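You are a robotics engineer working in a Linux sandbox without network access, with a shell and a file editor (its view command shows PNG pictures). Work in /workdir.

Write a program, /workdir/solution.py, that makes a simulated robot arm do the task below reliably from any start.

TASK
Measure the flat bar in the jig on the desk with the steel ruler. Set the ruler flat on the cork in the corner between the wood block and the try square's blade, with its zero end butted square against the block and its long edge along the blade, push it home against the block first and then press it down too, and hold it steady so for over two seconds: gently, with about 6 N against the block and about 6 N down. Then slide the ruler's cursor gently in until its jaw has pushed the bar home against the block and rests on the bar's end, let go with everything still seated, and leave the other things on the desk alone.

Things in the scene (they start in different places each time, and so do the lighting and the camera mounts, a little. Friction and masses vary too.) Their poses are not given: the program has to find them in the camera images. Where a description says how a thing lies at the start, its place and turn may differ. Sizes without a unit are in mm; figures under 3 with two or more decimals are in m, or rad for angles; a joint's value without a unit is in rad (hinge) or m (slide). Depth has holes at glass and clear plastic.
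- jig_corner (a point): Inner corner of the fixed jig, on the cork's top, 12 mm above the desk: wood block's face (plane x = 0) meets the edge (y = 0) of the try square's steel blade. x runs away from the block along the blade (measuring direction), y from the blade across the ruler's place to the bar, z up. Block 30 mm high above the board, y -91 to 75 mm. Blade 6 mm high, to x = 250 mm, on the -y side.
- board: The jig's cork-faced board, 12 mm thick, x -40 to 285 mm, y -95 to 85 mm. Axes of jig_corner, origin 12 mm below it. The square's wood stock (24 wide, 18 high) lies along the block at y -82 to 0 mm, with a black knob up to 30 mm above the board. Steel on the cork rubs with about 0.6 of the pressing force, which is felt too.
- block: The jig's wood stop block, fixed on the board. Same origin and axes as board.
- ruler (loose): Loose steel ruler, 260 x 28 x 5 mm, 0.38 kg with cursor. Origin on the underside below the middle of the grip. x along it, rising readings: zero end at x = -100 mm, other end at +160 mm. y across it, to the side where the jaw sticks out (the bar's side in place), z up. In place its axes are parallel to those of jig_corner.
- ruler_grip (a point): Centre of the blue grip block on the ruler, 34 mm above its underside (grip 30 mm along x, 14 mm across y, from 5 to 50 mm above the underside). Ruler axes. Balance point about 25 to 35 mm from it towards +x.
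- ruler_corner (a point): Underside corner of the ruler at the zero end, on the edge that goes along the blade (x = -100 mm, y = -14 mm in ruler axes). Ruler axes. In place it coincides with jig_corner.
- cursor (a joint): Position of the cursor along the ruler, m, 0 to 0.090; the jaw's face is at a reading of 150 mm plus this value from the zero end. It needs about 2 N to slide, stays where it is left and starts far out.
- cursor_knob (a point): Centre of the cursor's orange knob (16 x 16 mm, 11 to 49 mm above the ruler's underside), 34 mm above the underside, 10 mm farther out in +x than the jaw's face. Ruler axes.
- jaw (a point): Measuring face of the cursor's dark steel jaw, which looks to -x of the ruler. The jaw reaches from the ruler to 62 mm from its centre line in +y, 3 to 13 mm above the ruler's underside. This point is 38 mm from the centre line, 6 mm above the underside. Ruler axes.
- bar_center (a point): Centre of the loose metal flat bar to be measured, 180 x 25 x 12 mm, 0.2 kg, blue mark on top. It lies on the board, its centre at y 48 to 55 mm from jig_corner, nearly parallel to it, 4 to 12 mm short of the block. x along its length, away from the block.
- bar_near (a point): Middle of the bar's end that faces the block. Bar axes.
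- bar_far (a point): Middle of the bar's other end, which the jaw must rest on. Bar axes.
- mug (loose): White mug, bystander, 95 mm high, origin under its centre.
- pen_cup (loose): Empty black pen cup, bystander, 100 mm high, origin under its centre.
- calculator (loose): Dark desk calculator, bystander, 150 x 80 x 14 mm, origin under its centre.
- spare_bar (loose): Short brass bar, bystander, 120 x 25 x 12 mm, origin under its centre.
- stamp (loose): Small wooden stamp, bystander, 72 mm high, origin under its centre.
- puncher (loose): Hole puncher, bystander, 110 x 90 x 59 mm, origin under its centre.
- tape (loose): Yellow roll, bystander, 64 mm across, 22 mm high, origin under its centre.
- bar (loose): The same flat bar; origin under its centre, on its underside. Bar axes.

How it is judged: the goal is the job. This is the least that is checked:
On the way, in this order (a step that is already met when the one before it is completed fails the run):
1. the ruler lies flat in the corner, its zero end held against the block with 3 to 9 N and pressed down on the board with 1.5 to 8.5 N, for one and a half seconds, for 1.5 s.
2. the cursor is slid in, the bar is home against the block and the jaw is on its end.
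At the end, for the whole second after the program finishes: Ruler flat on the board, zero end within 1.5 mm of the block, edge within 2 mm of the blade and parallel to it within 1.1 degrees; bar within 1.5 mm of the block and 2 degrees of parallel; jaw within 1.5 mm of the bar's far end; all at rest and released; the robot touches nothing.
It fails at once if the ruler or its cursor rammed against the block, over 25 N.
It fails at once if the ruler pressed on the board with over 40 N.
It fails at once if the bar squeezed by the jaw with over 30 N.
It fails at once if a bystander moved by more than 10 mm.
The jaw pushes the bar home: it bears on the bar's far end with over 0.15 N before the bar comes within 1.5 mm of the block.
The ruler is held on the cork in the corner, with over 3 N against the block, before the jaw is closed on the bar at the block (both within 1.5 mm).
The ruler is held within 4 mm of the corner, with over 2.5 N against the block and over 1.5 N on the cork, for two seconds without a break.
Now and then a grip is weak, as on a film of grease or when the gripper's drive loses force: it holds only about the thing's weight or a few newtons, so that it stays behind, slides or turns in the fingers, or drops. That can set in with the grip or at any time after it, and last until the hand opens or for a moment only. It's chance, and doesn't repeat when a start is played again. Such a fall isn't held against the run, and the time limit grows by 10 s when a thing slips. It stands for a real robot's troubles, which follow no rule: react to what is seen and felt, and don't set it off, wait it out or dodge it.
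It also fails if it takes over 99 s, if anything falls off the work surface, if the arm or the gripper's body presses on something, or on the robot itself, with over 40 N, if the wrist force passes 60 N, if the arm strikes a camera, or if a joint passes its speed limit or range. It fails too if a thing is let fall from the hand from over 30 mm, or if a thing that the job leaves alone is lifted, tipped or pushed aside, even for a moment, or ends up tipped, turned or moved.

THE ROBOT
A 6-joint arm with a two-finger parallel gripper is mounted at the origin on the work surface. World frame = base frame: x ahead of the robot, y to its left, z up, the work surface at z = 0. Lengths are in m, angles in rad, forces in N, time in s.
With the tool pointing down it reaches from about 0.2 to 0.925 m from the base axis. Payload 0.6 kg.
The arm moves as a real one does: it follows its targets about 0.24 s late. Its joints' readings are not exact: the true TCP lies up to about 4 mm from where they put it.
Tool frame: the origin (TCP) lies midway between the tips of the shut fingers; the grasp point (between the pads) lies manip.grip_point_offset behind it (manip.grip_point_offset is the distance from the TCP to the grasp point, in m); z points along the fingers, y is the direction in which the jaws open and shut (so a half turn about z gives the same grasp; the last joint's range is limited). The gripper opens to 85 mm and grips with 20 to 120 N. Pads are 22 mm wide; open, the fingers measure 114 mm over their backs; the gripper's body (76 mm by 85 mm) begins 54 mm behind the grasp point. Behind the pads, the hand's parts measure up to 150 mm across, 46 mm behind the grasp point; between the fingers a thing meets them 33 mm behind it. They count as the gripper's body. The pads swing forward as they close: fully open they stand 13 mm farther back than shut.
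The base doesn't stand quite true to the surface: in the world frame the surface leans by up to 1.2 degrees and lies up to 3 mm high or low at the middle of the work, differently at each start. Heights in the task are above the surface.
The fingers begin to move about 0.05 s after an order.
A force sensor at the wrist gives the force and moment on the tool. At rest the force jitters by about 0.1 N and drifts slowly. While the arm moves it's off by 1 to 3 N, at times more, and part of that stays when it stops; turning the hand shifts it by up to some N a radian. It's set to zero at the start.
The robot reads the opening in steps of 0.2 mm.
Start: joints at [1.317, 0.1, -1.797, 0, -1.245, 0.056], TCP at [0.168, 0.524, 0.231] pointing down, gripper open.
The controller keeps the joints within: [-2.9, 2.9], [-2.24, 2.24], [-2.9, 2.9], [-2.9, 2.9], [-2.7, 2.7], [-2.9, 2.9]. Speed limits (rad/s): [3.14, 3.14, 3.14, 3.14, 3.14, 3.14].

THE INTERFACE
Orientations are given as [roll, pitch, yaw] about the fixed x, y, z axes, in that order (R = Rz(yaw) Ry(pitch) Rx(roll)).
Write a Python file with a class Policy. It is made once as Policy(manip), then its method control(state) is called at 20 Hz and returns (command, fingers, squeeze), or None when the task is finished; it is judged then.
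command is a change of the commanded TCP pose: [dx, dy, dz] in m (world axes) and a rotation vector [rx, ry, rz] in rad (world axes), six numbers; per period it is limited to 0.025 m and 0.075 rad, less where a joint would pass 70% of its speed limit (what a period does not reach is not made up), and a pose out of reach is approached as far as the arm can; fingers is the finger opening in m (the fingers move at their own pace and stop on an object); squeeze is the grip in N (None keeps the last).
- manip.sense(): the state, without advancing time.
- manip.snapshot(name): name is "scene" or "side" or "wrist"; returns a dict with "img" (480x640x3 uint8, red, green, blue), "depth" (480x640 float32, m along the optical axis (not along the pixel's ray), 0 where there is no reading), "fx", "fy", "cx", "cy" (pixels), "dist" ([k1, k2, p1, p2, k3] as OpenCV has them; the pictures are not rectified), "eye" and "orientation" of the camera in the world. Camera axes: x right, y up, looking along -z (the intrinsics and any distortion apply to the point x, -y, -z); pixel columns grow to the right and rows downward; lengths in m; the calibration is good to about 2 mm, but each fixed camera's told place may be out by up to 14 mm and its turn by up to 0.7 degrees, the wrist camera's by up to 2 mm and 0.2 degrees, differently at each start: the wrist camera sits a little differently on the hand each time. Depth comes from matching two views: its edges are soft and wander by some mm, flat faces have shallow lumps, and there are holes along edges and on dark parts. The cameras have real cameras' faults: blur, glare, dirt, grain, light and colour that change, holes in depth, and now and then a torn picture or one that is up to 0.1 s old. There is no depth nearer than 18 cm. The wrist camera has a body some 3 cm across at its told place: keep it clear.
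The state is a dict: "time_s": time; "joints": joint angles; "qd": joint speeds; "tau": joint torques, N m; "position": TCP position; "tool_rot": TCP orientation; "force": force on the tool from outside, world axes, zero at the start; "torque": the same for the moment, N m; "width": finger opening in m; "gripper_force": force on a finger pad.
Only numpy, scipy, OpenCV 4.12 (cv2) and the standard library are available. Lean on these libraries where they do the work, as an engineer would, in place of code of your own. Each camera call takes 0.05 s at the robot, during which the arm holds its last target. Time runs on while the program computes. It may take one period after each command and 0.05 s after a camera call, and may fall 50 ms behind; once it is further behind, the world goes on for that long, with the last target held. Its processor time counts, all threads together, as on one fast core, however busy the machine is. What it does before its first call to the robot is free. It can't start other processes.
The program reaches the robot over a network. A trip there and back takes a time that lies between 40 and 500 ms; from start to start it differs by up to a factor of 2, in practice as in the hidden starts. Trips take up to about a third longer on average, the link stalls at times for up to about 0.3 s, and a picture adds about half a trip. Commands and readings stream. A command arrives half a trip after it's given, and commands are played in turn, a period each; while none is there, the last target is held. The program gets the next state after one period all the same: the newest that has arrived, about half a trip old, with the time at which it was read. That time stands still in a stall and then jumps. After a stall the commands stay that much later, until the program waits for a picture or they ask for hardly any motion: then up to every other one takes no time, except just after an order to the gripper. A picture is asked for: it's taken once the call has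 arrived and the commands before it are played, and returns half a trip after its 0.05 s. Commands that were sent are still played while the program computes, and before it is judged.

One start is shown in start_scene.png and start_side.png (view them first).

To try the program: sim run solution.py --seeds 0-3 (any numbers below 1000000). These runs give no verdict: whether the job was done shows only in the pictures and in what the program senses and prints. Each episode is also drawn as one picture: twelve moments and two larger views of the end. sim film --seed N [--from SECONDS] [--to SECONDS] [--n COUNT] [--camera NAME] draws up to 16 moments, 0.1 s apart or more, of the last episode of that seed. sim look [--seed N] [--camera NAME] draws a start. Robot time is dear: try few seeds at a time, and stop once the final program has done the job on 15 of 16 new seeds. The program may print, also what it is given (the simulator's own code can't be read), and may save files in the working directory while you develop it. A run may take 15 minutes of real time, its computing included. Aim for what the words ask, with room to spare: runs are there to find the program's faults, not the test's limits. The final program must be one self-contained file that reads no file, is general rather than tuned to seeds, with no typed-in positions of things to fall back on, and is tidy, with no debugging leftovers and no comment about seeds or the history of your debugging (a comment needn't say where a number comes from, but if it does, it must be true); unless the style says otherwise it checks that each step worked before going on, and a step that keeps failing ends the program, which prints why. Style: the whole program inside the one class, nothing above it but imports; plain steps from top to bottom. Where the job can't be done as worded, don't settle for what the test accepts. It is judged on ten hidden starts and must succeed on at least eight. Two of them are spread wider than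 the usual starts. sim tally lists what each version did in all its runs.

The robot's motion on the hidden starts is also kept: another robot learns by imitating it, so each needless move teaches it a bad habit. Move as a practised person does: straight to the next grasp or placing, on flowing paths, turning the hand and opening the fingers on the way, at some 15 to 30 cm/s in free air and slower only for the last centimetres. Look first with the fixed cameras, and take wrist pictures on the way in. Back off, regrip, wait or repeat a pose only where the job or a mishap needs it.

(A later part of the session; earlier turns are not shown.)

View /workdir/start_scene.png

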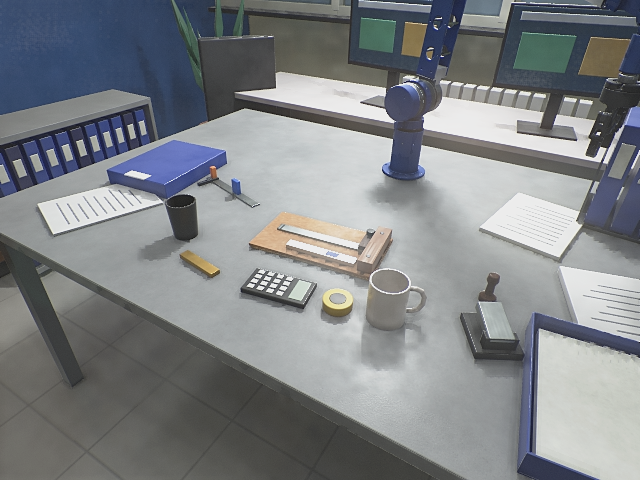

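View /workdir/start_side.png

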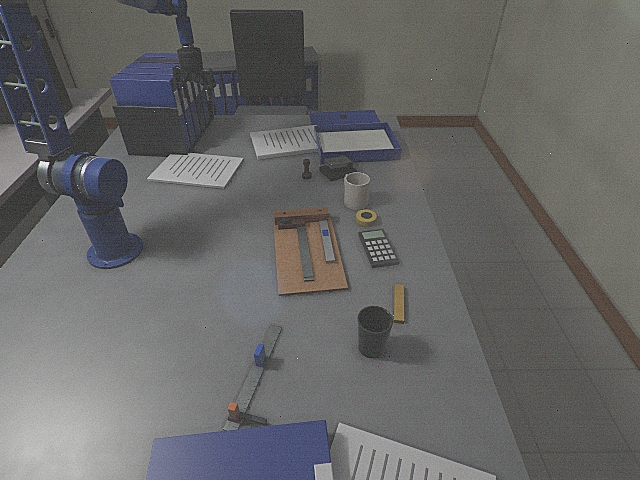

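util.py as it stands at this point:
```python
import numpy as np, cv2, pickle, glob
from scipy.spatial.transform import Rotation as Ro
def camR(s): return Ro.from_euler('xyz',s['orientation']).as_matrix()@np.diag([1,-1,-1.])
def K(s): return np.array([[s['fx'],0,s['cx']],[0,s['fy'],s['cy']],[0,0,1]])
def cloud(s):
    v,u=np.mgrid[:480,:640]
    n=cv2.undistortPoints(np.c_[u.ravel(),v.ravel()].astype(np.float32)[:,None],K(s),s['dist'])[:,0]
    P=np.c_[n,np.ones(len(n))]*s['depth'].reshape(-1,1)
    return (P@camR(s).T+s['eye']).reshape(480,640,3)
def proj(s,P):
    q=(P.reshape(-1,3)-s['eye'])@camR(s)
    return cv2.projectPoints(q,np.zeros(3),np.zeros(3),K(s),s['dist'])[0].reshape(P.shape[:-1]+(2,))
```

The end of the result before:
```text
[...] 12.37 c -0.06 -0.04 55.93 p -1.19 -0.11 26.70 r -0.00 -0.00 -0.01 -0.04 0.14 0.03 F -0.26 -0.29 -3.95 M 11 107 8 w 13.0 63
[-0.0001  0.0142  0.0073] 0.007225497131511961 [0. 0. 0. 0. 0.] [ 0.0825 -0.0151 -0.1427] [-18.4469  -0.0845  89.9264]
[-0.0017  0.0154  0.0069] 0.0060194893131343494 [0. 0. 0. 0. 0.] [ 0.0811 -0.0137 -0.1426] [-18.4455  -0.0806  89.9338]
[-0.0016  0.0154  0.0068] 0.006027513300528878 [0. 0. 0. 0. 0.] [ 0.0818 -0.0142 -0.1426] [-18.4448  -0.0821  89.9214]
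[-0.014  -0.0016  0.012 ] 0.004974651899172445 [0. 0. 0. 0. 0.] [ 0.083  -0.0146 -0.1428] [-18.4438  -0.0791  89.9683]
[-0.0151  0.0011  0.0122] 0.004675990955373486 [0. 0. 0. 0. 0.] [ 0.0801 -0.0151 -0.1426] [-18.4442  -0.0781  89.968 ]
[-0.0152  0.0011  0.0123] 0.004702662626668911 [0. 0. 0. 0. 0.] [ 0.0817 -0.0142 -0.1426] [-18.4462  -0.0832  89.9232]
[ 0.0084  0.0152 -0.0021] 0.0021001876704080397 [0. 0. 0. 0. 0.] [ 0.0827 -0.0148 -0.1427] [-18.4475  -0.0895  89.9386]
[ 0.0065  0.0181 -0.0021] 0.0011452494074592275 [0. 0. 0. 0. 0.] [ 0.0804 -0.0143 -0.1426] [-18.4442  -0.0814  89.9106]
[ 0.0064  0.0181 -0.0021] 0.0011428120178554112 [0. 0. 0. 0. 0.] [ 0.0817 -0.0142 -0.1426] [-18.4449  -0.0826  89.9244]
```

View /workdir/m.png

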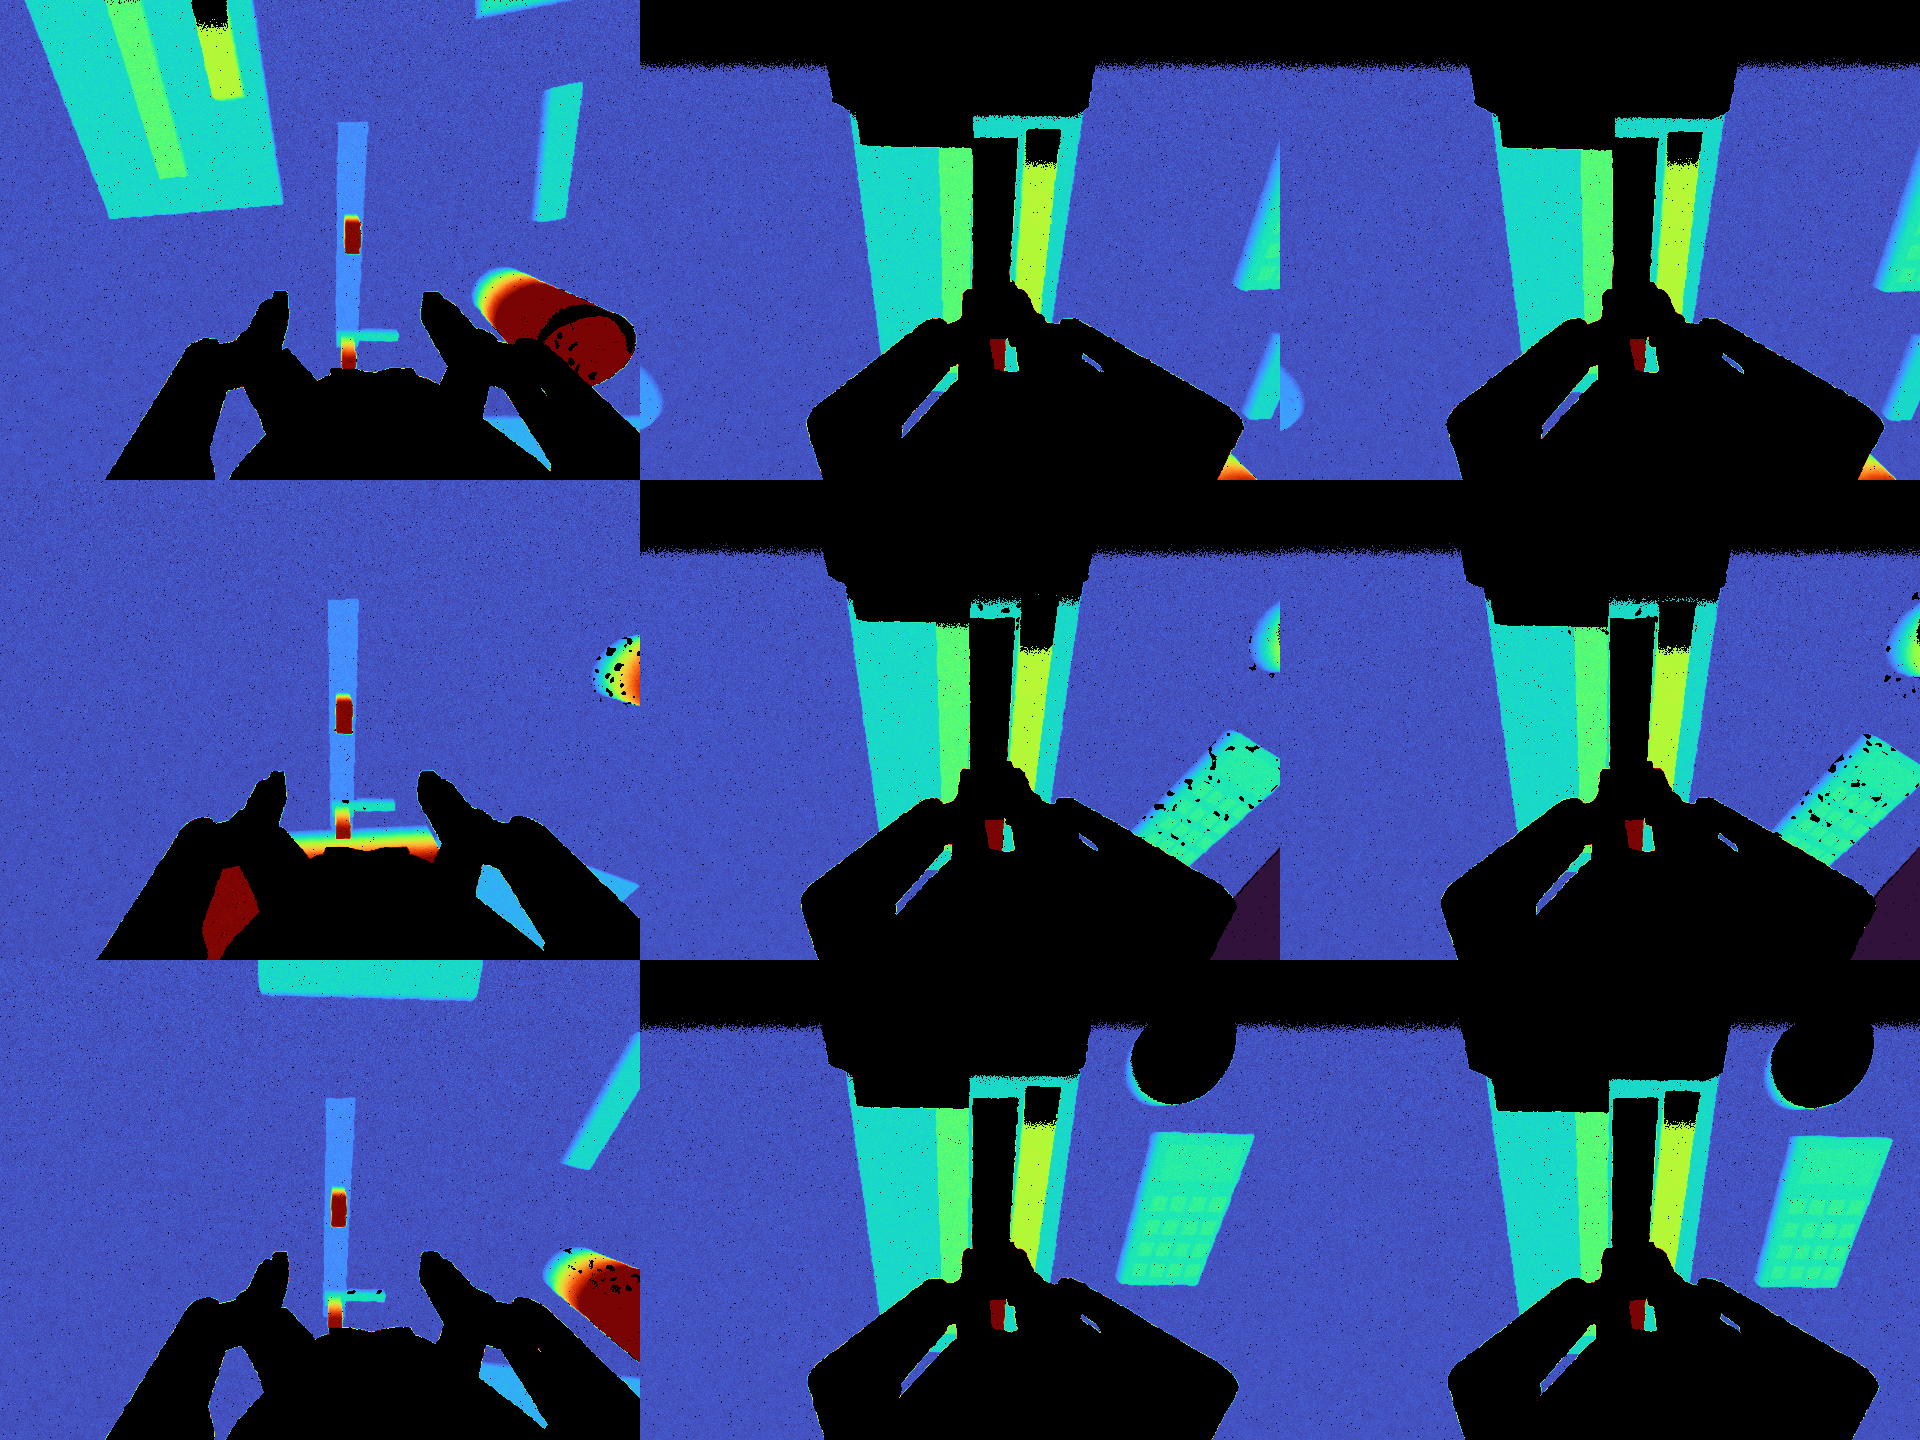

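```bash
cd /workdir; python3 -c "
from util import *
rows=[]
for k in (0,2):
    d=pickle.load(open('data/probe_%d.pkl'%k,'rb'));p=d['pics']
    r=[p[1]['img'][105:385,305:415],p[2]['img'][105:385,305:415],p[4]['img'][25:305,170:470]]
    rows.append(cv2.resize(np.hstack(r)[...,::-1],None,fx=3.2,fy=3.2,interpolation=cv2.INTER_CUBIC))
print(p[1]['dist'])
cv2.imwrite('m.png',np.vstack(rows))"
```

View /workdir/m.png

```text
[0. 0. 0. 0. 0.]
```

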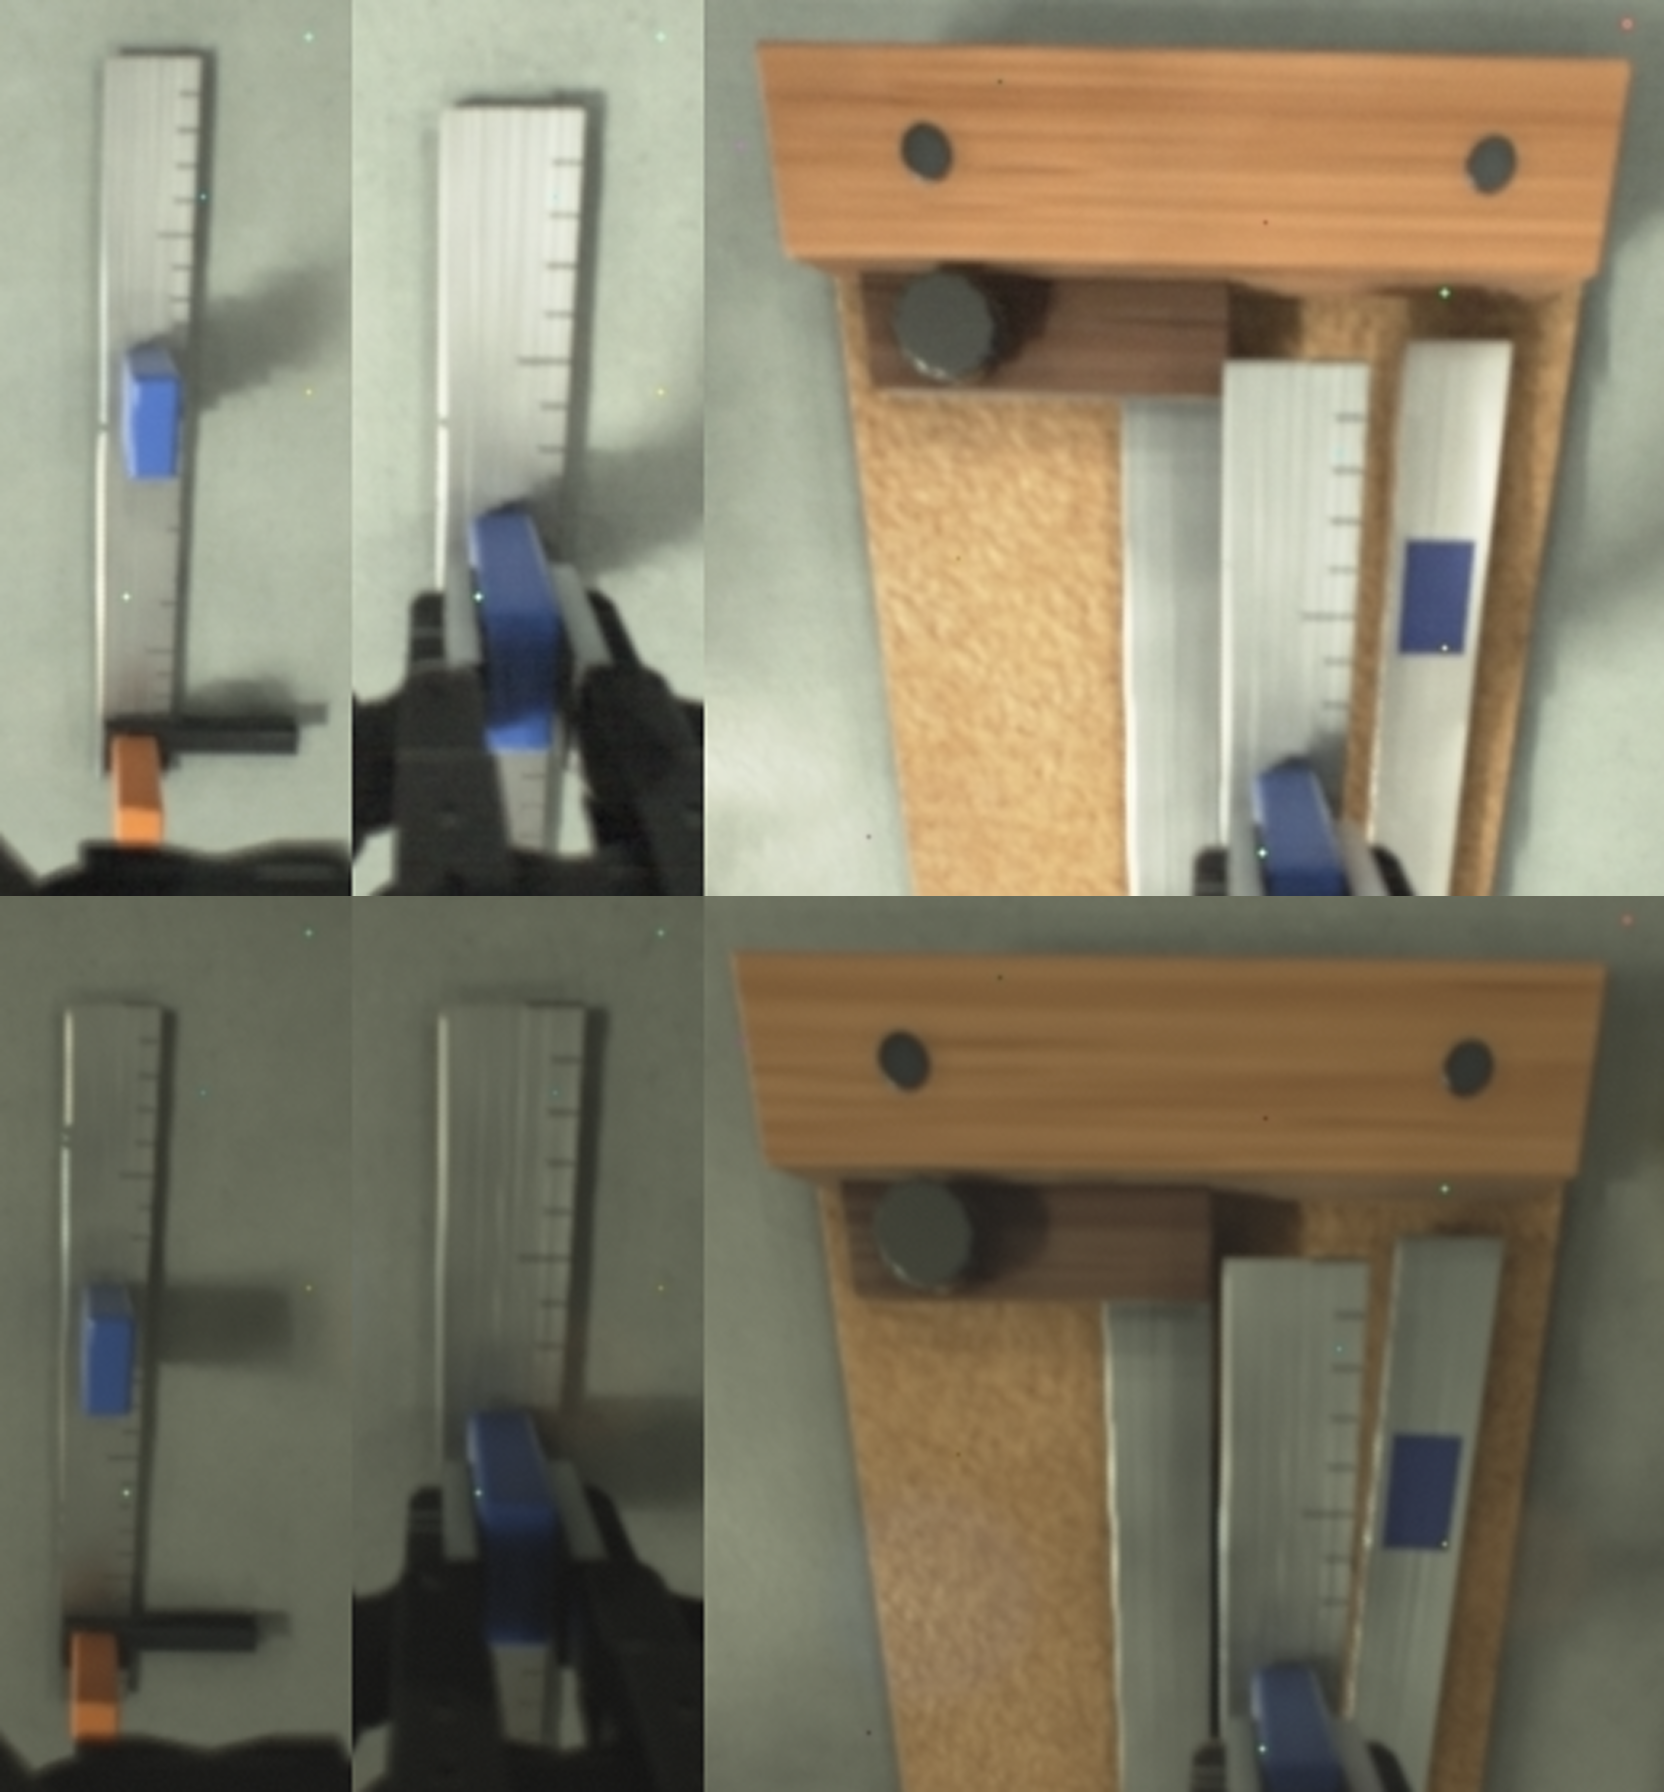

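```bash
cd /workdir; cat > solution.py <<'E'
import cv2
import numpy as np
from scipy import ndimage
from scipy.interpolate import BPoly
from scipy.optimize import least_squares
from scipy.spatial.transform import Rotation


class Policy:
    """Seats the ruler in the jig's corner, holds it there, and closes its jaw on the bar.

    The steps are generators that yield one command a period. Poses are 4 x 4 matrices;
    lengths are in m unless marked otherwise.
    """

    DT = 0.05
    TRIES = 4
    BOARD = 0.012                         # the cork above the desk
    SEAT = np.array([0.100, 0.014, 0.0])  # the seated ruler's origin, in the jig
    KNOB_HOME = 0.090                     # the knob along the ruler, with the jaw on the homed bar
    GRIP_Z, KNOB_Z = 0.018, 0.021         # the TCP above the ruler's underside
    CARRY_Z = 0.036                       # the carried ruler above the cork
    OPEN, AJAR = 0.085, 0.036

    # Forces from block, blade and cork, N. The first includes a little friction.
    PUSH = np.array([6.5, 1.2, 2.0])
    PRESS = np.array([6.5, 1.2, 6.3])
    STIFFNESS = np.array([6e3, 6e3, 11e3])  # of the arm and grip along the same axes, N/m

    # Edges to fit: picture layer, start and end in mm. The layer is higher on the edge's left.
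    JIG_EDGES = [("warm", (-40, 72, 30), (-40, -88, 30)),   # block, back
                 ("warm", (-37, -91, 30), (-3, -91, 30)),   # block, ends
                 ("warm", (-3, 75, 30), (-37, 75, 30)),
                 ("warm", (20, -95, 0), (125, -95, 0)),     # board, sides
                 ("warm", (125, 85, 0), (20, 85, 0))]
    BAR_EDGES = [("warm", (-90, -9, 12), (-90, 9, 12)),
                 ("warm", (-85, 12.5, 12), (15, 12.5, 12))]
    RULER_EDGES = [("height", (-100, 11, 5), (-100, -11, 5)),
                   ("height", (-96, -14, 5), (70, -14, 5)),
                   ("height", (70, 14, 5), (-96, 14, 5)),
                   ("blue", (15, -5, 50), (15, 5, 50))]
    HELD_EDGES = [("warm", (-100, -10, 5), (-100, 10, 5)),
                  ("blue", (15, -4, 50), (15, 4, 50)),
                  ("blue", (-15, 7, 40), (-15, 7, 10)),
                  ("blue", (-11, -7, 20), (-11, -7, 40))]

    class Failed(Exception):
        """A step that cannot be done."""

    class Slipped(Exception):
        """The thing in the fingers did not go with the hand."""

    def __init__(self, manip):
        cv2.setNumThreads(1)
        self.manip = manip
        self.states = []
        self.rays = {}
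        self.trips = []
        self.target = None          # the commanded TCP pose
        self.fingers, self.squeeze = self.OPEN, 80.0
        self.desk = np.zeros(3)     # z = desk . (x, y, 1)
        self.jig = self.ruler = self.bar = None
        self.knob = None            # the knob's place along the ruler
        self.in_hand = None         # the ruler in the tool frame
        self.steps = self.job()

    def control(self, state):
        self.states.append(state)
        try:
            return next(self.steps, None)
        except self.Failed as why:
            print("Stopped:", why)
            return None

    # ------------------------------------------------------------------ the job

    def job(self):
        self.target = self.hand()
        self.survey()
        rough = self.ruler
        yield from self.look_at_ruler(0.015)
        self.jig[:3, 3] += (self.ruler - rough)[:3, 3]  # the fixed cameras err alike for both
        held = False
        for _ in range(self.TRIES):
            try:
                if not held:
                    yield from self.grasp_ruler()
                    yield from self.carry_ruler()
                    yield from self.seat_ruler()
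                    held = True
                yield from self.close_cursor()
            except self.Slipped as why:
                print("Taking hold again:", why)
            yield from self.let_go()
            view = yield from self.look_at_ruler(0.045 if held else 0.015)
            if held:
                held, closed = self.inspect(view)
                if held and closed:
                    print("Done: the ruler is seated and its jaw rests on the bar.")
                    return
        raise self.Failed("the jaw would not close on the bar" if held else "the ruler would not seat")

    def survey(self):
        """Find the jig and the ruler roughly, with the fixed cameras."""
        for camera in ("side", "scene") * 3:
            view = self.look(camera)
            jig, ruler = self.spot_jig(view), self.spot_ruler(view)
            if jig is not None and ruler is not None:
                self.jig, (self.ruler, self.knob) = jig, ruler
                return
        raise self.Failed("the fixed cameras do not show the jig and the ruler")

    def look_at_ruler(self, along):
        """Go above the ruler and measure its pose with the wrist camera."""
        for _ in range(2):
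            goal = self.on_desk(self.ruler[:2, 3], self.ruler[:2, 0]) @ self.tool_at(along, 0, 0.13)
            rise = self.target[:3, 3].copy()
            rise[2] = max(rise[2], goal[2, 3] - 0.02)
            yield from self.glide(goal, 0.28, via=[rise], fingers_late=self.OPEN)
            yield from self.arrive(0.002)
            for _ in range(3):
                view = self.look("wrist")
                if self.measure_ruler(view):
                    return view
            self.survey()
        raise self.Failed("the wrist camera does not show the ruler")

    def grasp_ruler(self):
        self.fingers = self.AJAR
        goal = self.ruler @ self.tool_at(0, 0, self.GRIP_Z)
        yield from self.glide(goal, 0.16, via=[self.apply(self.ruler, [0, 0, z]) for z in (0.1, 0.06)])
        yield from self.arrive(0.002)
        yield from self.grip(0.014, 80.0, "the ruler's grip")
        x, _, z = self.local(self.ruler, self.hand()[:3, 3])
        self.in_hand = np.linalg.inv(self.tool_at(x, 0, z))

    def carry_ruler(self):
        """Carry the ruler to above its place, and measure the jig, the bar and the grip from there."""
        goal = self.seat_pose(0.010, 0.003, self.CARRY_Z)
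        up = self.target[:3, 3].copy()
        up[2] = goal[2, 3] + 0.004
        lane = goal[:3, 3] + self.jig[:3, 0] * 0.5 * np.linalg.norm(goal[:3, 3] - up)
        via = [up, up, up, lane]
        for _ in range(self.TRIES):
            there = yield from self.glide(goal, 0.22, via=via, stop=self.load_watch())
            yield from self.arrive(0.002)
            view = self.look("wrist")
            if not (self.measure_grip(view) or self.measure_grip(self.look("wrist"))):
                break
            if there:
                self.measure_jig(view)
                return
            via = [np.r_[self.target[:2, 3], goal[2, 3]]] * 2
        yield from self.put_down()
        raise self.Slipped("the ruler moved in the fingers on the way")

    def put_down(self):
        """Lower a ruler that hangs badly in the fingers until something bears it."""
        self.ruler = self.hand() @ self.in_hand
        if self.states[-1]["width"] < 0.005:
            return
        x, y, z = self.local(self.jig, self.ruler[:3, 3])
        over_board = -0.06 < x < 0.385 and -0.11 < y < 0.10
        drop = z if over_board else z + self.BOARD
        yield from self.glide(self.pose([0, 0, -drop]) @ self.target, 0.004 / self.lag(),
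                              stop=lambda: self.force()[2] > self.empty_force[2] + 3)

    def seat_ruler(self):
        """Lay the ruler on the cork, slide it to the blade and home, press it down and hold it."""
        bar_edge = self.local(self.jig, self.apply(self.bar, [[-0.09, -0.0125, 0], [0.09, -0.0125, 0]]))
        aside = np.clip((bar_edge[:, 1].min() - 0.028) / 2, 0.0015, 0.003)
        goal = self.seat_pose(0.004, aside, 0.002)
        hanging = self.force()
        above = [self.seat_pose(0.005, aside, z)[:3, 3] for z in (self.CARRY_Z, 0.02)]
        yield from self.glide(goal, 0.05, via=above, stop=lambda: self.force()[2] > hanging[2] + 4)
        yield from self.arrive(0.0012)
        yield from self.wait(0.15)
        tare = self.force(4)
        print("DBG low", self.states[-1]["time_s"], self.gaps()*1e3, tare - hanging, aside)
        if tare[2] > hanging[2] + 3:
            raise self.Slipped("the ruler met something above the cork")

        def felt():
            return self.force() - tare

        def step(wanted, axis=None, speed=0.0):
            """One period of force control, with one axis perhaps moving in at a set speed."""
            move = self.comply(felt(), wanted)
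            if axis is not None:
                move[axis] = min(move[axis], -speed * self.DT)
            if (self.gaps() < -0.004).any():
                raise self.Slipped("the hand went on without the ruler")
            return self.nudge(move)

        creep = 0.001 / self.lag()
        free = np.nan
        while felt()[2] < 1.2:
            yield step([free, free, self.PUSH[2]], 2, 0.4 * creep)
        print("DBG cork", self.states[-1]["time_s"], self.gaps()*1e3, felt())
        while felt()[1] < self.PUSH[1] + 0.6 * max(felt()[2], 1.0):
            yield step([free, self.PUSH[1], self.PUSH[2]], 1, 0.8 * creep)
        print("DBG blade", self.states[-1]["time_s"], self.gaps()*1e3, felt())
        while felt()[0] < self.PUSH[0] - 1:
            sliding = felt()[0] < 3.5 and self.gaps()[0] > 0
            yield step(self.PUSH, 0, 0.8 * creep * sliding)
        print("DBG block", self.states[-1]["time_s"], self.gaps()*1e3, felt())
        began = steady_since = self.states[-1]["time_s"]
        home = self.gaps()
        while self.states[-1]["time_s"] < steady_since + 2.5:
            yield step(self.PRESS)
            now = self.states[-1]["time_s"]
            if (abs(felt() - self.PRESS)[[0, 2]] > 1.3).any():
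                steady_since = now
            if now > began + 10 or (self.gaps() < home - 0.002).any():
                raise self.Slipped("the forces on the ruler would not stay steady")
        print("DBG held", self.states[-1]["time_s"], self.gaps()*1e3, felt())
        # From here on the ruler is where the hand felt it, which is truer than any picture.
        self.ruler = self.jig @ self.pose(self.SEAT + self.gaps())

    def close_cursor(self):
        """Take the knob and slide it in until the bar is felt to stop at the block."""
        yield from self.let_go()
        self.fingers = self.AJAR
        goal = self.ruler @ self.tool_at(self.knob, 0, self.KNOB_Z)
        x, _, z = self.local(self.ruler, self.target[:3, 3])
        arc = [self.apply(self.ruler, [along, 0, max(z, 0.035)]) for along in (x, self.knob)]
        yield from self.glide(goal, 0.18, via=arc)
        yield from self.arrive(0.0015)
        yield from self.grip(0.016, 40.0, "the cursor's knob")

        def felt():
            return self.force() - self.empty_force

        def left(hand):
            return self.local(self.ruler, hand[:3, 3])[0] - self.KNOB_HOME - offset

        offset = self.local(self.ruler, self.hand()[:3, 3])[0] - self.knob
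        bar_gap = max(self.local(self.jig, self.apply(self.bar, [-0.09, 0, 0]))[0], 0.003)
        creep = 0.0005 / self.lag()
        speed, drags = 0.0, []
        print("DBG knob", self.states[-1]["time_s"], left(self.hand()), bar_gap, felt())
        while True:
            to_go = left(self.hand())
            if 0.0015 < to_go < bar_gap - 0.0005:
                drags.append(felt()[0])
            drag = np.clip(np.median(drags), 2.5, 6.0) if drags else 4.0
            if felt()[0] > (drag + 2.5 if to_go < 0.003 else 10.0):
                break
            if to_go < -0.004:
                raise self.Slipped("the hand went on without the cursor")
            pace = np.interp(left(self.target), [0.0005, 0.003, bar_gap + 0.001, bar_gap + 0.02],
                             [creep, 4 * creep, 6 * creep, 0.045])
            speed = min(speed + 0.006, pace)
            move = self.comply(felt(), [np.nan, 1.0, 2.0])
            move[0] = -speed * self.DT
            yield self.nudge(move)
        yield from self.wait(0.2)
        print("DBG closed", self.states[-1]["time_s"], left(self.hand()), drag, felt())

    def inspect(self, view):
        """Whether the ruler is seen to be seated, and whether the jaw is closed on the homed bar."""
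        self.measure_jig(view)
        ends = self.local(self.jig, self.apply(self.ruler, [[-0.1, -0.014, 0], [0.15, -0.014, 0]]))
        bar_gap = self.local(self.jig, self.apply(self.bar, [-0.09, 0, 0]))[0]
        print("DBG inspect", ends.ravel()*1e3, bar_gap*1e3, self.knob*1e3)
        seated = ends[0, 0] < 0.0015 and (ends[:, 1:] < 0.002).all()
        closed = bar_gap < 0.0015 and self.knob < self.KNOB_HOME + 0.0015
        return seated, closed

    # ------------------------------------------------------------------ moving and feeling

    def send(self, pose):
        turn = Rotation.from_matrix(pose[:3, :3] @ self.target[:3, :3].T).as_rotvec()
        command = np.r_[pose[:3, 3] - self.target[:3, 3], turn]
        self.target = pose
        return command, self.fingers, self.squeeze

    def wait(self, seconds):
        for _ in range(round(seconds / self.DT)):
            yield self.send(self.target)

    def arrive(self, within):
        """Let the arm catch up with its target."""
        for _ in range(round(2 * self.lag() / self.DT)):
            if np.linalg.norm(self.states[-1]["position"] - self.target[:3, 3]) < within:
                return
            yield self.send(self.target)

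    def glide(self, goal, speed, via=(), stop=None, fingers_late=None):
        """Move along a Bezier curve with the control points `via`; False if `stop` ended it early."""
        start = self.target
        path = BPoly(np.array([start[:3, 3], *via, goal[:3, 3]])[:, None], [0, 1])(np.linspace(0, 1, 200))
        arc = np.r_[0, np.cumsum(np.linalg.norm(np.diff(path, axis=0), axis=1))]
        turn = Rotation.from_matrix(goal[:3, :3] @ start[:3, :3].T).as_rotvec()
        ramp = 0.5
        duration = max(arc[-1] / speed, np.linalg.norm(turn) / 0.5, 0.3) + ramp
        t = np.arange(self.DT / 2, duration, self.DT)
        pace = self.ease(np.minimum(t, duration - t) / ramp)
        for share in np.cumsum(pace) / pace.sum():
            if stop is not None and stop():
                return False
            if fingers_late is not None and share > 0.5:
                self.fingers = fingers_late
            pose = self.pose([np.interp(share * arc[-1], arc, axis) for axis in path.T])
            turned = Rotation.from_rotvec(turn * self.ease((share - 0.1) / 0.6))
            pose[:3, :3] = turned.as_matrix() @ start[:3, :3]
            yield self.send(pose)
        return True

    def comply(self, felt, wanted):
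        """This period's move along the jig's axes towards the wanted forces; none where they are NaN."""
        error = np.clip(np.nan_to_num(felt - np.asarray(wanted)), -6, 10)
        return 0.4 * error / self.STIFFNESS * self.DT / self.lag()

    def nudge(self, move):
        """Shift the target along the jig's axes, unless the readings have stalled."""
        fresh = self.states[-1]["time_s"] > self.states[-3]["time_s"]
        return self.send(self.pose(self.jig[:3, :3] @ move * fresh) @ self.target)

    def grip(self, width, squeeze, what):
        self.fingers, self.squeeze = 0.0, squeeze
        yield from self.wait(0.1)
        self.empty_force, self.empty_moment = self.force(), np.median(self.moments(4))
        for _ in range(40):
            yield self.send(self.target)
            before, now = self.states[-3], self.states[-1]
            still = now["time_s"] > before["time_s"] and abs(now["width"] - before["width"]) < 0.0005
            if still and abs(now["width"] - width) < 0.004:
                return
        raise self.Slipped("the fingers did not close on " + what)

    def let_go(self):
        self.fingers = max(self.fingers, self.AJAR)
        for _ in range(40):
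            if self.states[-1]["width"] > 0.02:
                return
            yield self.send(self.target)
        raise self.Failed("the fingers do not open")

    def load_watch(self):
        """A test that fires when the moment of the ruler's long end fails to come, or goes."""
        floor = self.states[-1]["position"][2] + 0.005
        borne = []

        def lost():
            if not borne and self.states[-1]["position"][2] < floor:
                return False
            borne.append(self.moments(1)[0] - self.empty_moment)
            usual = np.median(borne[-16:-4]) if len(borne) > 8 else 0.12
            return len(borne) >= 4 and np.median(borne[-4:]) < usual - 0.06

        return lost

    def hand(self):
        return self.pose(self.states[-1]["position"], self.states[-1]["tool_rot"])

    def force(self, count=2):
        """The latest force on the tool, along the jig's axes."""
        return np.mean([state["force"] for state in self.states[-count:]], axis=0) @ self.jig[:3, :3]

    def moments(self, count):
        """The latest moments about the line between the pads."""
        return [state["torque"] @ self.target[:3, 1] for state in self.states[-count:]]

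    def lag(self):
        """Seconds from giving a command to feeling its effect."""
        return 0.28 + np.clip(np.median(self.trips), 0.04, 0.6)

    # ------------------------------------------------------------------ seeing

    def look(self, camera):
        """Take a picture, turn its depth into points, and fit the desk's plane to them."""
        asked = self.manip.sense()["time_s"]
        view = dict(self.manip.snapshot(camera))
        self.trips.append((self.manip.sense()["time_s"] - asked - 0.05) / 1.5)
        view["K"] = np.array([[view["fx"], 0, view["cx"]], [0, view["fy"], view["cy"]], [0, 0, 1]])
        view["dist"] = np.asarray(view["dist"], float)
        view["pose"] = self.pose(view["eye"], view["orientation"]) @ np.diag([1.0, -1, -1, 1])
        depth = view["depth"]
        if camera not in self.rays:
            pixels = np.indices(depth.shape, np.float32)[::-1].reshape(2, -1).T
            flat = cv2.undistortPoints(pixels[:, None].copy(), view["K"], view["dist"])
            self.rays[camera] = cv2.convertPointsToHomogeneous(flat).reshape(*depth.shape, 3)
        cloud = cv2.transform(self.rays[camera] * depth[..., None], view["pose"][:3])
        x, y, z = cv2.split(cloud)
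        reach = cv2.magnitude(x, y)
        near = (depth > 0) & (x > 0.1) & (reach > 0.2) & (reach < 0.95) & (abs(z) < 0.15)
        points = cloud[near]
        if len(points) > 2000:
            some = points[::len(points) // 2000]
            rows = np.c_[some[:, :2], np.ones(len(some))]
            off = some[:, 2] - rows @ self.desk
            off -= np.percentile(off, 30)
            for band in (0.010, 0.006, 0.004, 0.003, 0.0025):
                on = abs(off) < band
                self.desk = np.linalg.lstsq(rows[on], some[on, 2], rcond=None)[0]
                off = some[:, 2] - rows @ self.desk
        view["cloud"], view["points"] = cloud, points
        view["heights"] = points[:, 2] - points[:, :2] @ self.desk[:2] - self.desk[2]
        hue, saturation, _ = cv2.cvtColor(view["img"], cv2.COLOR_RGB2HSV)[near].T
        view["is_blue"] = (hue > 98) & (hue < 128) & (saturation > 80)
        view["is_orange"] = ((hue < 22) | (hue > 175)) & (saturation > 100)
        view["is_brown"] = (hue < 28) & (saturation > 50)
        red, _, blue = cv2.split(view["img"].astype(np.float32))
        view["warm"] = (red - blue) / float(np.median(view["img"][:300:8, ::8]) + 5)
        view["blue"] = -view["warm"]
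        return view

    def spot_jig(self, view):
        """The jig's rough pose: the board-sized rectangle that covers most raised cork and wood."""
        cell = 0.005
        chosen = view["is_brown"] & (view["heights"] > 0.006) & (view["heights"] < 0.05)
        xy, heights = view["points"][chosen, :2], view["heights"][chosen]
        _, single = np.unique(np.floor(xy / cell) @ [1000, 1], return_index=True)
        xy, heights = xy[single], heights[single]
        if len(xy) < 600:
            return None
        found = []
        for yaw in np.radians(np.arange(0, 180, 2)):
            axes = np.array([[np.cos(yaw), -np.sin(yaw)], [np.sin(yaw), np.cos(yaw)]])
            turned = xy @ axes
            index = ((turned - turned.min(0)) / cell).astype(int)
            grid = np.zeros(index.max(0) + 1, np.float32)
            np.add.at(grid, tuple(index.T), 1)
            cover = cv2.boxFilter(grid, -1, (35, 63), normalize=False, borderType=cv2.BORDER_CONSTANT)
            _, count, _, place = cv2.minMaxLoc(cover)
            found.append((count, axes, axes @ (turned.min(0) + (np.array(place[::-1]) + 0.5) * cell)))
        count, axes, centre = max(found, key=lambda item: item[0])
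        turned = (xy - centre) @ axes
        block = (abs(turned) < [0.17, 0.09]).all(1) & (heights > 0.03)
        if count < 600 or block.sum() < 20:
            return None
        heading = -np.sign(np.median(turned[block, 0])) * axes[:, 0]
        return self.on_desk(centre, heading) @ self.pose([-0.1225, 0.005, self.BOARD])

    def posts(self, view, colour):
        """The top's centre and the point count of each small upright thing of this colour."""
        chosen = view[colour] & (view["heights"] > 0.027) & (view["heights"] < 0.09)
        points, heights = view["points"][chosen], view["heights"][chosen]
        cells = tuple(((points[:, :2] + [0, 1]) / 0.008).astype(int).T)
        grid = np.zeros((125, 250), np.uint8)
        grid[cells] = 1
        count, labels = cv2.connectedComponents(grid)
        found = []
        for label in range(1, count):
            part = labels[cells] == label
            if part.sum() >= 8 and np.ptp(points[part, :2], axis=0).max() < 0.06 and heights[part].max() > 0.038:
                top = part & (heights > np.percentile(heights[part], 90) - 0.006)
                found.append((points[top].mean(0).astype(float), part.sum()))
        return found

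    def spot_ruler(self, view):
        """The ruler's rough pose and the knob's place on it, from the blue grip and the orange knob."""
        knobs = self.posts(view, "is_orange")
        pairs = [(min(n, m), grip, knob) for grip, n in self.posts(view, "is_blue") for knob, m in knobs
                 if 0.055 < np.linalg.norm(knob - grip) < 0.165]
        if not pairs:
            return None
        _, grip, knob = max(pairs, key=lambda pair: pair[0])
        return self.on_desk(grip[:2], (knob - grip)[:2]), np.linalg.norm(knob - grip)

    def measure_ruler(self, view):
        """Fit the lying ruler and its knob in a wrist picture; False if that fails."""
        grips = self.posts(view, "is_blue")
        if not grips:
            return False
        rough, knob = self.spot_ruler(view) or (self.ruler, self.knob)
        top = min((top for top, _ in grips), key=lambda top: np.linalg.norm(top[:2] - rough[:2, 3]))
        ruler = self.on_desk(top[:2], rough[:2, 0])
        ruler[:3, 3] = top - 0.05 * ruler[:3, 2]

        # The steel's face tells whether the ruler lies level or leans on something.
        x, y, z = self.local(ruler, view["points"]).T
        face = (abs(y) < 0.009) & (abs(x) > 0.022) & (x > -0.092) & (x < knob - 0.018) & (abs(z - 0.005) < 0.016)
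        if face.sum() > 200:
            rows, z = np.c_[x[face], y[face], np.ones(face.sum())], z[face] - 0.005
            along, across, lift = least_squares(lambda c: rows @ c - z, np.zeros(3), lambda c: rows.copy(),
                                                loss="soft_l1", f_scale=0.0005).x
            print("DBG face", along, across, lift, face.sum())
            if abs(along) > 0.012 or abs(across) > 0.1:
                lean = self.pose([0, 0, 0.05], [np.arctan(across), -np.arctan(along), 0])
                ruler = ruler @ lean @ self.pose([0, 0, -0.05])
            ruler = ruler @ self.pose([0, 0, lift])

        height = cv2.transform(view["cloud"], np.linalg.inv(ruler)[2:3])
        view["height"] = np.where(view["depth"] > 0, np.clip(height / 0.005, 0, 1), np.nan)
        ruler, shares = self.fit_edges(view, ruler, self.RULER_EDGES, (0, 1, 5), (10, 4))
        if max(shares[0], shares[3]) < 0.5 or max(shares[1:3]) < 0.5:
            return False
        x, y, z = self.local(ruler, view["points"][view["is_orange"]]).T
        front = (abs(x - knob) < 0.02) & (abs(y) < 0.005) & (z > 0.018) & (z < 0.042)
        self.ruler, self.knob = ruler, np.median(x[front]) + 0.008 if front.sum() > 15 else knob
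        print("DBG knob seen", knob, self.knob, front.sum())
        return True

    def measure_grip(self, view):
        """Whether the ruler still sits in the fingers as it was taken; notes its place across them."""
        if abs(self.states[-1]["width"] - 0.014) > 0.004:
            return False
        expected = self.hand_in(view) @ self.in_hand
        seen, shares = self.fit_edges(view, expected, self.HELD_EDGES, (0, 1, 2), (10, 4))
        shift = self.local(expected, seen[:3, 3])
        x, y, z = self.local(expected, view["points"]).T
        beyond = (x > 0.04) & (x < self.knob - 0.015) & (abs(y - shift[1]) < 0.011) & (z > -0.02)
        sag = 0.005 - np.median(z[beyond]) if beyond.sum() > 30 else 0.0
        print("DBG grip", shift*1e3, sag*1e3, beyond.sum())
        if min(shares[0], shares[1], max(shares[2:])) < 0.5 or (abs(shift) > [0.0025, 0.005, 0.003]).any():
            return False
        self.in_hand = self.in_hand @ self.pose([shift[0], shift[1], 0])
        return abs(sag) < 0.002

    def hand_in(self, view):
        state = self.manip.sense()
        return self.pose(state["position"], state["tool_rot"])

    def measure_jig(self, view):
        """Fit the jig and the bar in a wrist picture, taking another if it is a bad one."""
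        for _ in range(self.TRIES):
            jig = self.on_desk(self.jig[:2, 3], self.jig[:2, 0]) @ self.pose([0, 0, self.BOARD])
            jig, shares = self.fit_edges(view, jig, self.JIG_EDGES, (0, 1, 5), (36, 12, 4))
            if shares[0] > 0.6 and np.mean(shares[1:]) > 0.6:
                bar = jig @ self.pose([0.096, 0.0515, 0])
                self.jig, self.bar = jig, self.fit_edges(view, bar, self.BAR_EDGES, (0, 1, 5), (12, 4))[0]
                return
            view = self.look("wrist")
        raise self.Failed("the wrist camera does not show the jig")

    def fit_edges(self, view, pose, edges, free, reaches):
        """Adjust a pose so that its edges fall on the steps in the picture's layers.

        `free` picks from x, y, z, roll, pitch, yaw; `reaches` are the passes' search widths in pixels.
        Returns the pose and the share of each edge that fits.
        """
        pieces, owners = [], []
        for number, (_, start, end) in enumerate(edges):
            count = max(3, round(np.linalg.norm(np.subtract(end, start)) / 10))
            pieces += list(np.linspace(start, end, count * 6).reshape(count, 6, 3) / 1000)
            owners += [number] * count
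        pieces, owners = np.array(pieces), np.array(owners)

        def moved(change):
            six = np.zeros(6)
            six[list(free)] = change
            return pose @ self.pose(six[:3], six[3:])

        def misses(change):
            return ((self.project(view, moved(change), pieces.mean(1)) - found) * left).sum(1)

        for reach in reaches:
            pixels = self.project(view, pose, pieces)
            left = (pixels[:, -1] - pixels[:, 0])[:, ::-1] * [1, -1]
            left /= np.linalg.norm(left, axis=1, keepdims=True)
            offsets = np.arange(-reach, reach + 0.1, 0.25)
            probes = (pixels[:, :, None] + offsets[:, None] * left[:, None, None]).astype(np.float32)
            samples = [cv2.remap(view[edges[owner][0]], probe, None, cv2.INTER_LINEAR,
                                 borderMode=cv2.BORDER_REPLICATE) for owner, probe in zip(owners, probes)]
            slopes = np.ma.masked_invalid(np.gradient(samples, 0.25, axis=2)).mean(1).filled(0)
            slopes = ndimage.gaussian_filter1d(slopes, 4, mode="constant")
            found = pixels.mean(1) + offsets[slopes.argmax(1), None] * left
            clear = slopes.max(1) > 0.02
            change = least_squares(lambda c: np.r_[misses(c)[clear], c], np.zeros(len(free)),
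                                   loss="soft_l1", f_scale=0.4, x_scale=0.001).x
            fits = clear & (abs(misses(change)) < 1.5)
            dbg = [(round(float(np.median(misses(change)[owners == n])),2), round(float(np.median(slopes.max(1)[owners==n])),2), round(float(fits[owners==n].mean()),1)) for n in range(len(edges))] # DBG
            pose = moved(change)
        print("DBG fit", dbg)
        return pose, [fits[owners == number].mean() for number in range(len(edges))]

    # ------------------------------------------------------------------ geometry

    def project(self, view, pose, points):
        seen = self.local(view["pose"], self.apply(pose, points.reshape(-1, 3)))
        pixels, _ = cv2.projectPoints(seen, np.zeros(3), np.zeros(3), view["K"], view["dist"])
        return pixels.reshape(*points.shape[:-1], 2)

    def on_desk(self, xy, heading):
        """A frame that lies on the desk at xy, with its x axis towards `heading`."""
        up = np.r_[-self.desk[:2], 1.0]
        side = np.cross(up, np.r_[heading, 0.0])
        axes = np.c_[np.cross(side, up), side, up]
        pose = self.pose(np.r_[xy, self.desk @ np.r_[xy, 1.0]])
        pose[:3, :3] = axes / np.linalg.norm(axes, axis=0)
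        return pose

    def tool_at(self, x, y, z):
        """The tool in the ruler's frame: pointing down, with its camera towards the zero end."""
        return self.pose([x, y, z], [np.pi, 0, np.pi])

    def seat_pose(self, *gaps):
        """The tool pose that holds the ruler this far from block, blade and cork."""
        return self.jig @ self.pose(self.SEAT + gaps) @ np.linalg.inv(self.in_hand)

    def gaps(self):
        """How far the held ruler should now be from block, blade and cork."""
        return self.local(self.jig, (self.hand() @ self.in_hand)[:3, 3]) - self.SEAT

    @staticmethod
    def pose(place, angles=(0, 0, 0)):
        pose = np.eye(4)
        pose[:3, :3], pose[:3, 3] = Rotation.from_euler("xyz", angles).as_matrix(), place
        return pose

    @staticmethod
    def apply(pose, points):
        return np.asarray(points) @ pose[:3, :3].T + pose[:3, 3]

    @staticmethod
    def local(pose, points):
        return (np.asarray(points) - pose[:3, 3]) @ pose[:3, :3]

    @staticmethod
    def ease(share):
        return 0.5 - 0.5 * np.cos(np.pi * np.clip(share, 0, 1))
E
cat > t2.py <<'E'
from util import *
from solution import Policy
import time
np.set_printoptions(precision=2,suppress=True)
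class M:
    def snapshot(s,n): s.st=s.next['state']; return s.next
    def sense(s): return s.next['state']
f3=lambda T:np.r_[T[:3,3]*1e3,np.degrees(np.arctan2(T[1,0],T[0,0]))]
for k in range(3):
    d=pickle.load(open('data/probe_%d.pkl'%k,'rb'));P=d['pics'];m=M();p=Policy(m)
    t=time.time();m.next=P[0];p.survey();r=p.ruler;print('t',time.time()-t)
    t=time.time();m.next=P[1];print(p.measure_ruler(p.look('wrist')),f3(p.ruler),time.time()-t);p.jig[:3,3]+=(p.ruler-r)[:3,3]
    p.states=[P[2]['state']];x,y,z=p.local(p.ruler,p.hand()[:3,3]);p.in_hand=np.linalg.inv(p.tool_at(x,0,z));h=p.in_hand;j=p.jig
    for i in (3,4):
        p.in_hand=h;p.jig=j
        t=time.time();m.next=P[i];v=p.look('wrist');print(p.measure_grip(v));p.measure_jig(v);print(f3(j),f3(p.jig),f3(np.linalg.inv(p.jig)@p.bar),time.time()-t)
for f in sorted(glob.glob('data/cap*')):
    d=pickle.load(open(f,'rb'))
    for n in ('scene','side'):
        p=Policy(m);m.next=dict(d[n],state=d['state']);p.survey();print(f3(p.ruler),f3(p.jig),round(p.knob,3))
E
python3 t2.py
```

```text
t 0.1461629867553711
DBG face 0.00024325984624791192 0.002123646927495232 0.0004822051665651861 2457
DBG fit [(-0.25, 0.31, 1.0), (-0.01, 0.31, 1.0), (-0.0, 0.31, 1.0), (-0.51, 0.12, 1.0)]
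DBG knob seen 0.13910412603783281 0.14110949729873568 133
True [ 570.41 -189.72    4.46 -111.99] 0.20218610763549805
DBG fit [(-0.22, 0.06, 1.0), (0.07, 0.12, 1.0), (-0.76, 0.05, 1.0), (-1.01, 0.05, 1.0)]
DBG grip [ 0.52  1.36 -1.03] 0.09227050106891399 289
True
DBG fit [(-0.06, 0.1, 1.0), (-1.03, 0.09, 1.0), (-0.47, 0.1, 1.0), (-0.26, 0.09, 1.0), (-0.25, 0.08, 1.0)]
DBG fit [(14.79, 0.02, 0.0), (-0.05, 0.04, 0.7)]
[ 512.12  151.76   22.65 -106.01] [ 513.4   151.61   20.32 -106.88] [86.97 53.92 -0.    1.17] 0.06656861305236816
DBG fit [(-0.07, 0.05, 1.0), (-0.01, 0.12, 1.0), (-0.89, 0.05, 1.0), (-0.96, 0.05, 1.0)]
DBG grip [-0.3   0.68 -0.98] 0.09768071825481517 280
True
DBG fit [(-0.02, 0.11, 1.0), (-1.02, 0.09, 1.0), (-0.48, 0.1, 1.0), (-0.24, 0.09, 1.0), (-0.26, 0.08, 1.0)]
DBG fit [(-9.71, 0.01, 0.0), (-0.11, 0.04, 0.7)]
[ 512.12  151.76   22.65 -106.01] [ 513.39  151.54   20.28 -106.85] [102.61  54.38   0.     1.25] 0.05448484420776367
t 0.07826900482177734
DBG face 6.593371913159635e-05 0.0032871619961238213 0.0006744303032389732 2363
DBG fit [(-1.04, 0.3, 1.0), (0.01, 0.31, 1.0), (0.01, 0.3, 1.0), (-0.46, 0.11, 1.0)]
DBG knob seen 0.12350730535805232 0.125503646046958 142
True [ 479.73 -376.83    5.78  -88.09] 0.10556721687316895
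DBG fit [(0.01, 0.05, 1.0), (-0.01, 0.12, 1.0), (-1.44, 0.15, 1.0), (-0.81, 0.15, 1.0)]
DBG grip [ 2.27 -1.8  -0.96] 0.11769083393645997 375
True
DBG fit [(-0.01, 0.08, 1.0), (-1.09, 0.1, 1.0), (-0.91, 0.1, 1.0), (-0.26, 0.11, 1.0), (-0.24, 0.11, 1.0)]
DBG fit [(0.12, 0.04, 1.0), (-0.12, 0.1, 0.8)]
[532.51 125.1   15.47 -74.  ] [533.89 128.04  16.29 -74.98] [92.15 50.49  0.   -0.52] 0.057138681411743164
DBG fit [(0.01, 0.05, 1.0), (-0.01, 0.13, 1.0), (-1.37, 0.15, 0.7), (-0.88, 0.16, 1.0)]
DBG grip [ 0.88 -0.86 -1.29] 0.13529079691572496 362
True
DBG fit [(0.02, 0.09, 1.0), (-0.84, 0.1, 1.0), (-0.66, 0.1, 1.0), (-0.08, 0.11, 1.0), (-0.17, 0.11, 1.0)]
DBG fit [(-0.17, 0.03, 1.0), (-0.02, 0.11, 0.9)]
[532.51 125.1   15.47 -74.  ] [533.87 127.88  16.33 -74.93] [92.22 50.19  0.   -0.72] 0.05234956741333008
t 0.08060240745544434
DBG face 0.0002778966146435964 0.004068304560756126 0.00027261746014348805 2123
DBG fit [(-0.55, 0.3, 1.0), (-0.01, 0.31, 1.0), (0.02, 0.31, 1.0), (-0.2, 0.12, 1.0)]
DBG knob seen 0.12570236326549605 0.1288844128697379 122
True [ 481.57 -232.68   -1.71 -104.56] 0.07041740417480469
DBG fit [(0.03, 0.04, 0.7), (-0.01, 0.08, 1.0), (-0.91, 0.04, 0.7), (-0.61, 0.05, 1.0)]
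DBG grip [ 2.1   0.14 -0.77] -0.10688119953043956 284
True
DBG fit [(0.01, 0.09, 1.0), (-0.52, 0.09, 1.0), (-0.23, 0.08, 1.0), (-0.01, 0.09, 1.0), (-0.24, 0.06, 1.0)]
DBG fit [(0.03, 0.04, 1.0), (-0.2, 0.04, 0.7)]
[ 615.46  209.09   20.09 -103.99] [ 616.71  207.06   17.62 -104.5 ] [94.24 53.16  0.   -1.47] 0.052738189697265625
DBG fit [(-0.08, 0.04, 0.7), (-0.01, 0.08, 1.0), (-1.17, 0.04, 1.0), (-0.57, 0.05, 1.0)]
DBG grip [ 0.92  0.39 -0.92] -0.08777043509765499 296
True
DBG fit [(-0.02, 0.09, 1.0), (-0.69, 0.09, 1.0), (-0.56, 0.09, 1.0), (-0.12, 0.09, 1.0), (-0.23, 0.06, 1.0)]
DBG fit [(0.07, 0.03, 0.7), (-0.13, 0.04, 0.7)]
[ 615.46  209.09   20.09 -103.99] [ 616.67  206.93   17.66 -104.48] [94.34 53.02  0.   -1.48] 0.04843759536743164
[ 487.52 -376.24  -11.03  -87.31] [541.23 128.93   2.34 -74.01] 0.125
[ 482.24 -384.31   -4.53  -88.04] [533.17 120.71   5.02 -74.  ] 0.124
[ 565.14 -183.87   11.38 -112.44] [ 514.35  157.08   30.43 -108.01] 0.146
[ 565.64 -194.46   -2.11 -112.4 ] [ 507.47  149.28   16.15 -106.01] 0.139
[ 447.76 -222.      5.67 -111.32] [532.68 293.21  23.52 -98.  ] 0.129
[ 431.81 -226.49    2.18 -110.62] [515.41 286.87  26.27 -98.  ] 0.129
Traceback (most recent call last):
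  File "/workdir/t2.py", line 20, in <module>
    p=Policy(m);m.next=dict(d[n],state=d['state']);p.survey();print(f3(p.ruler),f3(p.jig),round(p.knob,3))
                                                   ~~~~~~~~^^
  File "/workdir/solution.py", line 111, in survey
    raise self.Failed("the fixed cameras do not show the jig and the ruler")
solution.Policy.Failed: the fixed cameras do not show the jig and the ruler
```

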